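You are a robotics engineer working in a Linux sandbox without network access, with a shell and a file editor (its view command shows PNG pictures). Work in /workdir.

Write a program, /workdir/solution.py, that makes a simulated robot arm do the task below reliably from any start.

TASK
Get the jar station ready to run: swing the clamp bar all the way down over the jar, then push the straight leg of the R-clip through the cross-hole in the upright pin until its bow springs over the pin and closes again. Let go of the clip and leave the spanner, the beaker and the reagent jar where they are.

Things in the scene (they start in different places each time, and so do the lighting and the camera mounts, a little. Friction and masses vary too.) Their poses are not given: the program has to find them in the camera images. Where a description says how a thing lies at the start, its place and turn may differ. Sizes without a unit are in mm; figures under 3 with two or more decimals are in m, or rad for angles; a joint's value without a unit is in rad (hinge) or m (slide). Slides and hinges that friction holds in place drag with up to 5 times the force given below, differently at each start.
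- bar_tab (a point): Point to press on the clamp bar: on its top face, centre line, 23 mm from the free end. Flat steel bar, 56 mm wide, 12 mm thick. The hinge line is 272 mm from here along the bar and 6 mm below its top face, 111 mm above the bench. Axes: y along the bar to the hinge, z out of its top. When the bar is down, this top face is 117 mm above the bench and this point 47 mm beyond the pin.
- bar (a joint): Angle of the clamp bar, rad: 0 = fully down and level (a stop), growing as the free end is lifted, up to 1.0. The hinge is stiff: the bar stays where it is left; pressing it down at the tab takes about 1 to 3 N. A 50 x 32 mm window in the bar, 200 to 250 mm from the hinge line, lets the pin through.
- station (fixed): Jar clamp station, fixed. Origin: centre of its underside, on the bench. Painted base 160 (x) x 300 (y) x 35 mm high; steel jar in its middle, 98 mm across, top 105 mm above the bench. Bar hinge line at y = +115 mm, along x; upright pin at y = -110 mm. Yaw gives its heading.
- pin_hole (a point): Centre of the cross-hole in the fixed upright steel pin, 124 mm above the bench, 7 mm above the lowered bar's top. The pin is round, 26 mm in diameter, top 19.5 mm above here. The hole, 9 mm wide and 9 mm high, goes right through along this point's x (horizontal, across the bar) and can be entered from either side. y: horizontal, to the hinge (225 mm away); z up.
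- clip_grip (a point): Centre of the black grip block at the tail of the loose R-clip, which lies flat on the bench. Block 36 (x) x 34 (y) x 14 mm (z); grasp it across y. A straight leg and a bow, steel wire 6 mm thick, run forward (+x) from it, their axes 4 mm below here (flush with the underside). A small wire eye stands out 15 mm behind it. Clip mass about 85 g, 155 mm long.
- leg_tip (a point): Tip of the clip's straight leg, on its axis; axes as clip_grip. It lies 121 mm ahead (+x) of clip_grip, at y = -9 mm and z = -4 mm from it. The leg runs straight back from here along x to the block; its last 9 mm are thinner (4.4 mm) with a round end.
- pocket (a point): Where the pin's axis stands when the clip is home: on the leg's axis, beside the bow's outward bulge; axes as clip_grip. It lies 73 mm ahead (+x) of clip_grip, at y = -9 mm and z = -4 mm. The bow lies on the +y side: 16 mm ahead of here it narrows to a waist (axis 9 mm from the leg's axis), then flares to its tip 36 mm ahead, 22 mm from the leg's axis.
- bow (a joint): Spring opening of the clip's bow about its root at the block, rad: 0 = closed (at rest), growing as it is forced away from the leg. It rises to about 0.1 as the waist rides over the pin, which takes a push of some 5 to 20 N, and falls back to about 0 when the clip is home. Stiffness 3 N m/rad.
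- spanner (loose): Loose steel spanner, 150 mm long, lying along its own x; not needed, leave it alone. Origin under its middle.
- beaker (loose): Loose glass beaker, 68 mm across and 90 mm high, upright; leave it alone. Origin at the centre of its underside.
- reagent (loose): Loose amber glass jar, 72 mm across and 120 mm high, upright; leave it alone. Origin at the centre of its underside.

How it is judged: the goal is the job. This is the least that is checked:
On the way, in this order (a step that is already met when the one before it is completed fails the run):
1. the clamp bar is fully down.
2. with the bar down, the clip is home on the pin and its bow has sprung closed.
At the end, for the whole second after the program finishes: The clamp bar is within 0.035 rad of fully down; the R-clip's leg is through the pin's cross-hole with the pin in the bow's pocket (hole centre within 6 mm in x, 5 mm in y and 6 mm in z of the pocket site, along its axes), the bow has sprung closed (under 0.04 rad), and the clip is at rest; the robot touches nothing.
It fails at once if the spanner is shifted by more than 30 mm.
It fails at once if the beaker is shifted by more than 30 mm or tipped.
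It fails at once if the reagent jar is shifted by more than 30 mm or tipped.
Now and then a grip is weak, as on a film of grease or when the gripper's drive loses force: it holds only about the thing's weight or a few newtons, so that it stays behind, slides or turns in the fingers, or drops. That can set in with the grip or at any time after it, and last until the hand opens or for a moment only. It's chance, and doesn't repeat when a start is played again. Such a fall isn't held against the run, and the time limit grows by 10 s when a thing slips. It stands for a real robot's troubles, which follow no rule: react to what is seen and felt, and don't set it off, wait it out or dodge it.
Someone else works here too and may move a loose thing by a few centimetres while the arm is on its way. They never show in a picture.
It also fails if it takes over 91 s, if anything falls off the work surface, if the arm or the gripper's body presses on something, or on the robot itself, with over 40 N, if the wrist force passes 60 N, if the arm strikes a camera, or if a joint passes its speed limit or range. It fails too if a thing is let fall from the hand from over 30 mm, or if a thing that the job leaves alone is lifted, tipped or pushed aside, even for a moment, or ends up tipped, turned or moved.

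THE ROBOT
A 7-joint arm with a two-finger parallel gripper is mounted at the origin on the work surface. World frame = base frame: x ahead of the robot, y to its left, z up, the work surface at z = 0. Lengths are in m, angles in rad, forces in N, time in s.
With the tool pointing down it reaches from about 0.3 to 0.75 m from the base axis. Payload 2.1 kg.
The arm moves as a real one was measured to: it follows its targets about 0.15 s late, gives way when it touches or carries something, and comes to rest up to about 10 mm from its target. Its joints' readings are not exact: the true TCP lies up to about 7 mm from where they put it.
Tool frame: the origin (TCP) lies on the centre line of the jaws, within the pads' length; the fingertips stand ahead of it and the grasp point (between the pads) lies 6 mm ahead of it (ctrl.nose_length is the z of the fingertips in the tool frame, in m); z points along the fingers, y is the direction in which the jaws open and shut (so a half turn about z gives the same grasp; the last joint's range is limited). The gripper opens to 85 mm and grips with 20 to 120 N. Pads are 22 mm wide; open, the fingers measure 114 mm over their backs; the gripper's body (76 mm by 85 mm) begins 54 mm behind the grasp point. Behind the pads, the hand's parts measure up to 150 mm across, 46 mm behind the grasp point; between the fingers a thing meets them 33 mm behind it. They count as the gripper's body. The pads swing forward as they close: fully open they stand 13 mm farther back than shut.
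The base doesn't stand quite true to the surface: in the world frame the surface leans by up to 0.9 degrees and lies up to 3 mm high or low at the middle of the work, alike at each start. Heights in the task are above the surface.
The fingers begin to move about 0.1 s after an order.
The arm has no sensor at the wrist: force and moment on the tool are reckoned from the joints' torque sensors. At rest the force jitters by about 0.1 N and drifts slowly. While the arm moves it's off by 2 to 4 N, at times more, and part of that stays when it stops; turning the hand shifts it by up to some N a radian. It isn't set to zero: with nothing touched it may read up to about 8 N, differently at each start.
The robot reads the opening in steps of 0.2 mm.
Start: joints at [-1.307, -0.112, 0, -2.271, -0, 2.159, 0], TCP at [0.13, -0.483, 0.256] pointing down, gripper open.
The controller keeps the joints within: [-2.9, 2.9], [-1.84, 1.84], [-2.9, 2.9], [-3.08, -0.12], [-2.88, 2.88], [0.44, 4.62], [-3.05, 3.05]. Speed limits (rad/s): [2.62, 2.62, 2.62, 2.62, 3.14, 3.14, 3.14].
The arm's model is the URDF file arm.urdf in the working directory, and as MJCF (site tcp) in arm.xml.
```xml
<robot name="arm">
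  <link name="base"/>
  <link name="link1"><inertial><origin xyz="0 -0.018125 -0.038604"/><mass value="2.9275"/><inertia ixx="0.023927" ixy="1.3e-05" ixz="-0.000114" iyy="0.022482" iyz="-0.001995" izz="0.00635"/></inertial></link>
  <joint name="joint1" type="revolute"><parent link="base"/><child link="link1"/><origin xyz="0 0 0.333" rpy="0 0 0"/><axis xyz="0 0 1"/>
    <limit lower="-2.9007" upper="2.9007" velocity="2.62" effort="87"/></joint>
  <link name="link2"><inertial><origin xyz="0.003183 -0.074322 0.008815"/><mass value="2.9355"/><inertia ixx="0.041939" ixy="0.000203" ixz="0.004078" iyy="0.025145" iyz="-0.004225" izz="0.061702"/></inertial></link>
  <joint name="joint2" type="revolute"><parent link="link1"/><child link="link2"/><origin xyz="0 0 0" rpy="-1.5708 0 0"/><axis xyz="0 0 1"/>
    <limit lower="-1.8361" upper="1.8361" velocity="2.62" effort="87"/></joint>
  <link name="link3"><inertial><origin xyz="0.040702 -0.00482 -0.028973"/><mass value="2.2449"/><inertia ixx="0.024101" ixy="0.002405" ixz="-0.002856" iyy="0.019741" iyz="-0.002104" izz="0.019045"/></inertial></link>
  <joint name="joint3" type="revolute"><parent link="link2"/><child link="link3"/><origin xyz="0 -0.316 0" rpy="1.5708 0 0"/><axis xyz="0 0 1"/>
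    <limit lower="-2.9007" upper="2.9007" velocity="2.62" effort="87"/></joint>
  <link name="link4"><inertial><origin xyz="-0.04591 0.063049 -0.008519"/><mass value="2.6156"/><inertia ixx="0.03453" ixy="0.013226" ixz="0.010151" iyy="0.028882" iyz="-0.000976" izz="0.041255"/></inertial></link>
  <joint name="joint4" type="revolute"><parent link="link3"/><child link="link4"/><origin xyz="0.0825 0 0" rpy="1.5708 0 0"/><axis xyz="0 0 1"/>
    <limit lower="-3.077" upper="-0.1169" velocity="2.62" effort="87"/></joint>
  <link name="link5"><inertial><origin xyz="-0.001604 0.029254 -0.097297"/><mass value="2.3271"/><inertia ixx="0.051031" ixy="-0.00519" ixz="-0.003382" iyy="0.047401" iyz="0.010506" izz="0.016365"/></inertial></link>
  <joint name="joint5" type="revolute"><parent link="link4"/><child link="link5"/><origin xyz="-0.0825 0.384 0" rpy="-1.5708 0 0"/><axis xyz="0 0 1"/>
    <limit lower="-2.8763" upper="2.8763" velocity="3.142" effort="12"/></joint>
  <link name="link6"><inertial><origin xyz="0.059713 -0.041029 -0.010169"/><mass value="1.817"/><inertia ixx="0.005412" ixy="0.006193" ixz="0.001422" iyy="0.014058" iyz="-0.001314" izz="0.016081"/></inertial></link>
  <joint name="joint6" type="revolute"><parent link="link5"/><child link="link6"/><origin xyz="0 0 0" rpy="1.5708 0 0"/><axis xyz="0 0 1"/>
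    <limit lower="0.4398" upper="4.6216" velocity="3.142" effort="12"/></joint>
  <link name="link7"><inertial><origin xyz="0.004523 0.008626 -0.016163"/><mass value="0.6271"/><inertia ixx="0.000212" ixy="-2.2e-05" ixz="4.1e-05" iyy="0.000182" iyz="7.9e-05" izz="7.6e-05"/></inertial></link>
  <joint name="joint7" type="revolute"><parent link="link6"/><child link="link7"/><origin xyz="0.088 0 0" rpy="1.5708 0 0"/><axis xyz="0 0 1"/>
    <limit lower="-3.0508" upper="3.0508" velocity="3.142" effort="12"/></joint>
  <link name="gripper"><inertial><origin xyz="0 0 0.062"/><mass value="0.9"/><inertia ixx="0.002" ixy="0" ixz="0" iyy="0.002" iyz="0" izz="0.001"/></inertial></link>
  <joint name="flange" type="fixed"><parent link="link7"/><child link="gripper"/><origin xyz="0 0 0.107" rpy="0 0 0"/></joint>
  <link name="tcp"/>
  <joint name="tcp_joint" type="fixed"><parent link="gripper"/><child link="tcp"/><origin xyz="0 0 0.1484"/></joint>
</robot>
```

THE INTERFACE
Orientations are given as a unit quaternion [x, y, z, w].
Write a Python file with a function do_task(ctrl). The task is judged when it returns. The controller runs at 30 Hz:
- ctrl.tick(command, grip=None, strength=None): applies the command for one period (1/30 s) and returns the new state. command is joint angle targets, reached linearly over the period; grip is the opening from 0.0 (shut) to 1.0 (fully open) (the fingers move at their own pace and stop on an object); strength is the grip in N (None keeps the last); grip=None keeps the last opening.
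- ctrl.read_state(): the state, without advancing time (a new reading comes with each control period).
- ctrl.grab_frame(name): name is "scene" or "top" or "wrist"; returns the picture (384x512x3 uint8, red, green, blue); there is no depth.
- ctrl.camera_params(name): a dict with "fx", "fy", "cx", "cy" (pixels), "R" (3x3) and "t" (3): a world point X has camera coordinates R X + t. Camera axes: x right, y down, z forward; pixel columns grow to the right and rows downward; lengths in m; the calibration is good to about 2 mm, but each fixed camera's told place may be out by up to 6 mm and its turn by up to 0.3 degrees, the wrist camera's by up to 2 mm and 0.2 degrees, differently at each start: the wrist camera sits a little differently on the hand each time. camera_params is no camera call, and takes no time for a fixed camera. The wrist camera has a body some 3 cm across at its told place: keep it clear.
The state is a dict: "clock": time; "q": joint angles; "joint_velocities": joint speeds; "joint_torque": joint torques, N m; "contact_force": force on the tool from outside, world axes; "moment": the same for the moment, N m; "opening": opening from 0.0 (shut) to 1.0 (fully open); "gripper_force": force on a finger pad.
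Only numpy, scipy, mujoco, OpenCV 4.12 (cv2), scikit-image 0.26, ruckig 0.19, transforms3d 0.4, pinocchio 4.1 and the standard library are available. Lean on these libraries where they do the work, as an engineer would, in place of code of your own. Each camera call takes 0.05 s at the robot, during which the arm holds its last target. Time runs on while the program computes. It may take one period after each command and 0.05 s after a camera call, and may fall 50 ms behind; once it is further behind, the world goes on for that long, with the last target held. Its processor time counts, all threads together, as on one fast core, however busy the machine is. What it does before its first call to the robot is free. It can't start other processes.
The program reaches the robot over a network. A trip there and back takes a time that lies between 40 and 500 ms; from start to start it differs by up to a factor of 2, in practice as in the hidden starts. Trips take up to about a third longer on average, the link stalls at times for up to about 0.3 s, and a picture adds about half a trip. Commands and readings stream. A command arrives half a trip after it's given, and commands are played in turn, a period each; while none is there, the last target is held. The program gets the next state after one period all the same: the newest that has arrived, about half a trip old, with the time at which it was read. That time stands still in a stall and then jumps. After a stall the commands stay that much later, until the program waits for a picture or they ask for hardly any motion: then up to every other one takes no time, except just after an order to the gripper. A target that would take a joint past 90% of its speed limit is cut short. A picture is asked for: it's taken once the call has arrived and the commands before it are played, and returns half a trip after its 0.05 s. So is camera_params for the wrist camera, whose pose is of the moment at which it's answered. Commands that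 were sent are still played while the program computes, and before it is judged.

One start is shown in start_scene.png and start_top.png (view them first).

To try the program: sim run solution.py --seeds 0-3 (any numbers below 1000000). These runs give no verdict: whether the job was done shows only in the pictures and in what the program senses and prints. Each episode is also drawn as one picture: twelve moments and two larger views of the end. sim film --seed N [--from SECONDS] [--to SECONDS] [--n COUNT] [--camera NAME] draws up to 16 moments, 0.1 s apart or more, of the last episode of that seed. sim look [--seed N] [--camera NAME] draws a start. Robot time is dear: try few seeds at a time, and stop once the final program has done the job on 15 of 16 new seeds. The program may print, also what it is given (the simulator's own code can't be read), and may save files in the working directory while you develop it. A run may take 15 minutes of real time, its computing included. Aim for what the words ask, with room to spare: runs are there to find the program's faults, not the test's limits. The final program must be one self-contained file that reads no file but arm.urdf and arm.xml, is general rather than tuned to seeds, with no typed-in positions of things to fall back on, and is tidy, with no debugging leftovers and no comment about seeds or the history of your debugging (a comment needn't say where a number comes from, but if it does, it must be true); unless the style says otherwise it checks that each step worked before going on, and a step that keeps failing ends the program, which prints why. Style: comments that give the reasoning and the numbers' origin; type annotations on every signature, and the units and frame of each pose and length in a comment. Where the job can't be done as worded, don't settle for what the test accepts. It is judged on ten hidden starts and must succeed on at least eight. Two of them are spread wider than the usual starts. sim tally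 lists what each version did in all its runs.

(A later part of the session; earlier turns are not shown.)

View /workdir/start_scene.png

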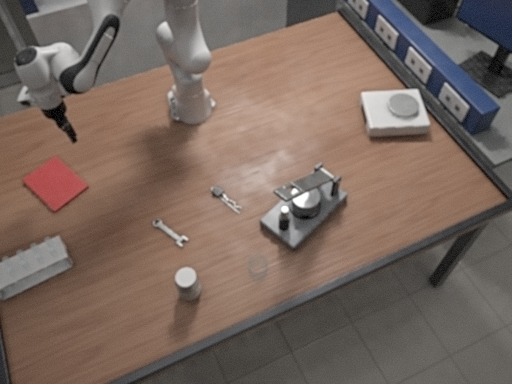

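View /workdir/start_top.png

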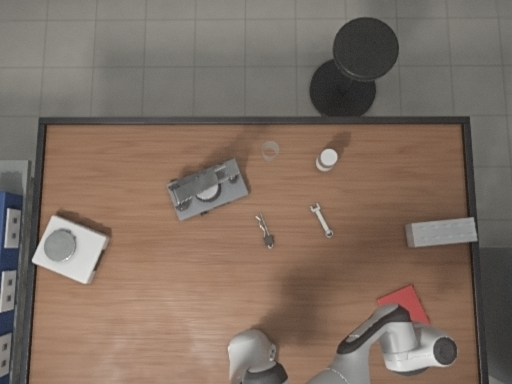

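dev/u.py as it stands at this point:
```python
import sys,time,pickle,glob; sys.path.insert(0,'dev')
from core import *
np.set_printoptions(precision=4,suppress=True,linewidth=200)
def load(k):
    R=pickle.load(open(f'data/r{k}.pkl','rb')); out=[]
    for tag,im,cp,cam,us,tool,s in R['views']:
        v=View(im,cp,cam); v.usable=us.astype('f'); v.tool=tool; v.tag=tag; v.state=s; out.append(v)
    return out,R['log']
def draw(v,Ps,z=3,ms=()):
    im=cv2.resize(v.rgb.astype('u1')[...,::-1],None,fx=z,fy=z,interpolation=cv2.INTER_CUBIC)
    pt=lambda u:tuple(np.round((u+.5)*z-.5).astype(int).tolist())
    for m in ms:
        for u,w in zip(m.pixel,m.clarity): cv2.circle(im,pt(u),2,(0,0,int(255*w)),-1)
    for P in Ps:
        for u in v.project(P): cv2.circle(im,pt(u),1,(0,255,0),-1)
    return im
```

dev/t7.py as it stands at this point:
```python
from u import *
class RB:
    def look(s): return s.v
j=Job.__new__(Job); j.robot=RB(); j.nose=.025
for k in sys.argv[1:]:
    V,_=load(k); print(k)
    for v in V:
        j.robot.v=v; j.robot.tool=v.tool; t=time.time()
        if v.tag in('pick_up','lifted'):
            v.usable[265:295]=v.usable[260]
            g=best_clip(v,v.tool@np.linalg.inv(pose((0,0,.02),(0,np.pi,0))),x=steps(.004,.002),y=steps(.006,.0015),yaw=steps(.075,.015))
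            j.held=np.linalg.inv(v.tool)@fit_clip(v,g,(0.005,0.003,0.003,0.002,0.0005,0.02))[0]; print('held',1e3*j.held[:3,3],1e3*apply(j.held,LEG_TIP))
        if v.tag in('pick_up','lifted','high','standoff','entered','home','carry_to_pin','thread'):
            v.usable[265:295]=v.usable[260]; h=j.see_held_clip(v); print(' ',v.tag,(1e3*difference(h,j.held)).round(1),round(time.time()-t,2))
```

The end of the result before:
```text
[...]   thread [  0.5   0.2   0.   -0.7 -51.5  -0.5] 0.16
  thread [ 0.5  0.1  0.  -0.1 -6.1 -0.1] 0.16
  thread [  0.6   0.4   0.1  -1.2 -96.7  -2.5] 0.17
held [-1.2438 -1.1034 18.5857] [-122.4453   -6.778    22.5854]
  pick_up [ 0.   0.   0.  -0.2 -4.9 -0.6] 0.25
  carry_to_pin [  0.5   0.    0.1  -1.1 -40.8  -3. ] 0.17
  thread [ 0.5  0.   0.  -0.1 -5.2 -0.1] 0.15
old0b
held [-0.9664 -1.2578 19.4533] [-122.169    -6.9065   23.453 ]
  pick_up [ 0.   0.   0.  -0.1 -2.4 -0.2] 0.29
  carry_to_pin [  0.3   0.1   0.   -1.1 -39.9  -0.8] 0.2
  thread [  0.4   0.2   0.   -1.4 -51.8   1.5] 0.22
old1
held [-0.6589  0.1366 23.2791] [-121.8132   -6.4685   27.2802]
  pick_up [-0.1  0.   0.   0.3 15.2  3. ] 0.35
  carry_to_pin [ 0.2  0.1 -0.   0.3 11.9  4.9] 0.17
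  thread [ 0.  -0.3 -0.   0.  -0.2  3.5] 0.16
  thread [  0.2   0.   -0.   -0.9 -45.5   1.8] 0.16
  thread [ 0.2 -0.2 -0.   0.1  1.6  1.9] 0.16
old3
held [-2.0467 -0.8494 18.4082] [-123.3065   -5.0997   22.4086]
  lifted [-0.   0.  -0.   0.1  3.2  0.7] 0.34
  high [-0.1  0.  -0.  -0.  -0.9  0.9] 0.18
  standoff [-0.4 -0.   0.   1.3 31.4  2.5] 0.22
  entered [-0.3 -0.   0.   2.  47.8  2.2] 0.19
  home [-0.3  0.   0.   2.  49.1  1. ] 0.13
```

```bash
cd /workdir; python - <<'E'
s=open('dev/t7.py').read()
s=s.replace("h=j.see_held_clip(v); print(' ',v.tag,(1e3*difference(h,j.held)).round(1),round(time.time()-t,2))","print(' ',v.tag.ljust(14),[[round(1e3*difference(np.linalg.inv(v.tool)@fit_clip(v,v.tool@j.held@pose(rotvec=(0,p,0)),(.003,.001,.0002,.002,.2,.01),grey_trust=g)[0],j.held)[4]) for p in (-.05,0,.05)] for g in (.001,.1,1)])")
open('dev/t7b.py','w').write(s)
E
python dev/t7b.py old0 old0b old1 old3; python - <<'E'
import sys; sys.path.insert(0,'/workdir/dev')
from u import *
T=[]
for k,tags in (('old0b',('pick_up','carry_to_pin')),('old3',('high','standoff'))):
    V,_=load(k)
    for v in V:
        if v.tag in tags: T.append(cv2.resize(v.rgb.astype('u1')[:130,250:330,::-1],None,fx=6,fy=6,interpolation=cv2.INTER_CUBIC))
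im=np.hstack(T); im[::60,::2]=(0,255,0); im[::2,::60]=(0,255,0); cv2.imwrite('m.png',im)
E
```

View /workdir/m.png

```text
old0
held [-1.5006 -1.1924 18.5317] [-122.6104   -8.5692   22.5314]
  pick_up        [[-9, -8, -7], [-9, -8, -7], [-9, -8, -7]]
  carry_to_pin   [[-29, -27, -26], [-30, -28, -27], [-34, -32, -30]]
  thread         [[-51, -49, -44], [-47, -46, -44], [-48, -46, -46]]
  thread         [[-37, -33, -32], [-37, -35, -33], [-50, -49, -43]]
  thread         [[-60, -57, -56], [-57, -56, -54], [-53, -53, -56]]
  thread         [[-56, -53, -51], [-53, -51, -49], [-51, -50, -49]]
  thread         [[-72, -68, -64], [-67, -63, -59], [-63, -62, -2]]
held [-1.2438 -1.1034 18.5857] [-122.4453   -6.778    22.5854]
  pick_up        [[-12, -11, -10], [-12, -11, -10], [-12, -11, -10]]
  carry_to_pin   [[-28, -27, -26], [-28, -27, -26], [-32, -31, -31]]
  thread         [[-48, -46, -43], [-47, -45, -43], [-45, -44, -47]]
old0b
held [-0.9664 -1.2578 19.4533] [-122.169    -6.9065   23.453 ]
  pick_up        [[-5, -5, -5], [-5, -5, -5], [-5, -5, -5]]
  carry_to_pin   [[-18, -17, -16], [-18, -18, -17], [-28, -27, -26]]
  thread         [[-66, -62, -64], [-69, -65, -63], [-28, -12, -12]]
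old1
held [-0.6589  0.1366 23.2791] [-121.8132   -6.4685   27.2802]
  pick_up        [[54, 54, 53], [54, 54, 53], [54, 54, 53]]
  carry_to_pin   [[49, 50, 51], [47, 48, 49], [28, 28, 29]]
  thread         [[-36, -5, 13], [-10, 1, 4], [-31, -30, 38]]
  thread         [[-37, 4, 44], [-9, 3, 14], [-15, -14, 52]]
  thread         [[-18, -13, 78], [9, 20, 34], [-4, -4, -3]]
old3
held [-2.0467 -0.8494 18.4082] [-123.3065   -5.0997   22.4086]
  lifted         [[7, 8, 8], [7, 8, 8], [7, 8, 8]]
  high           [[-1, -2, -1], [-1, -2, -1], [-1, -2, -1]]
  standoff       [[-4, -3, -2], [-4, -3, -2], [-6, -3, 1]]
  entered        [[-86, -79, -72], [-74, -70, -54], [-31, -29, 49]]
  home           [[-96, -91, -83], [-75, -67, 49], [-3, -2, 61]]
```

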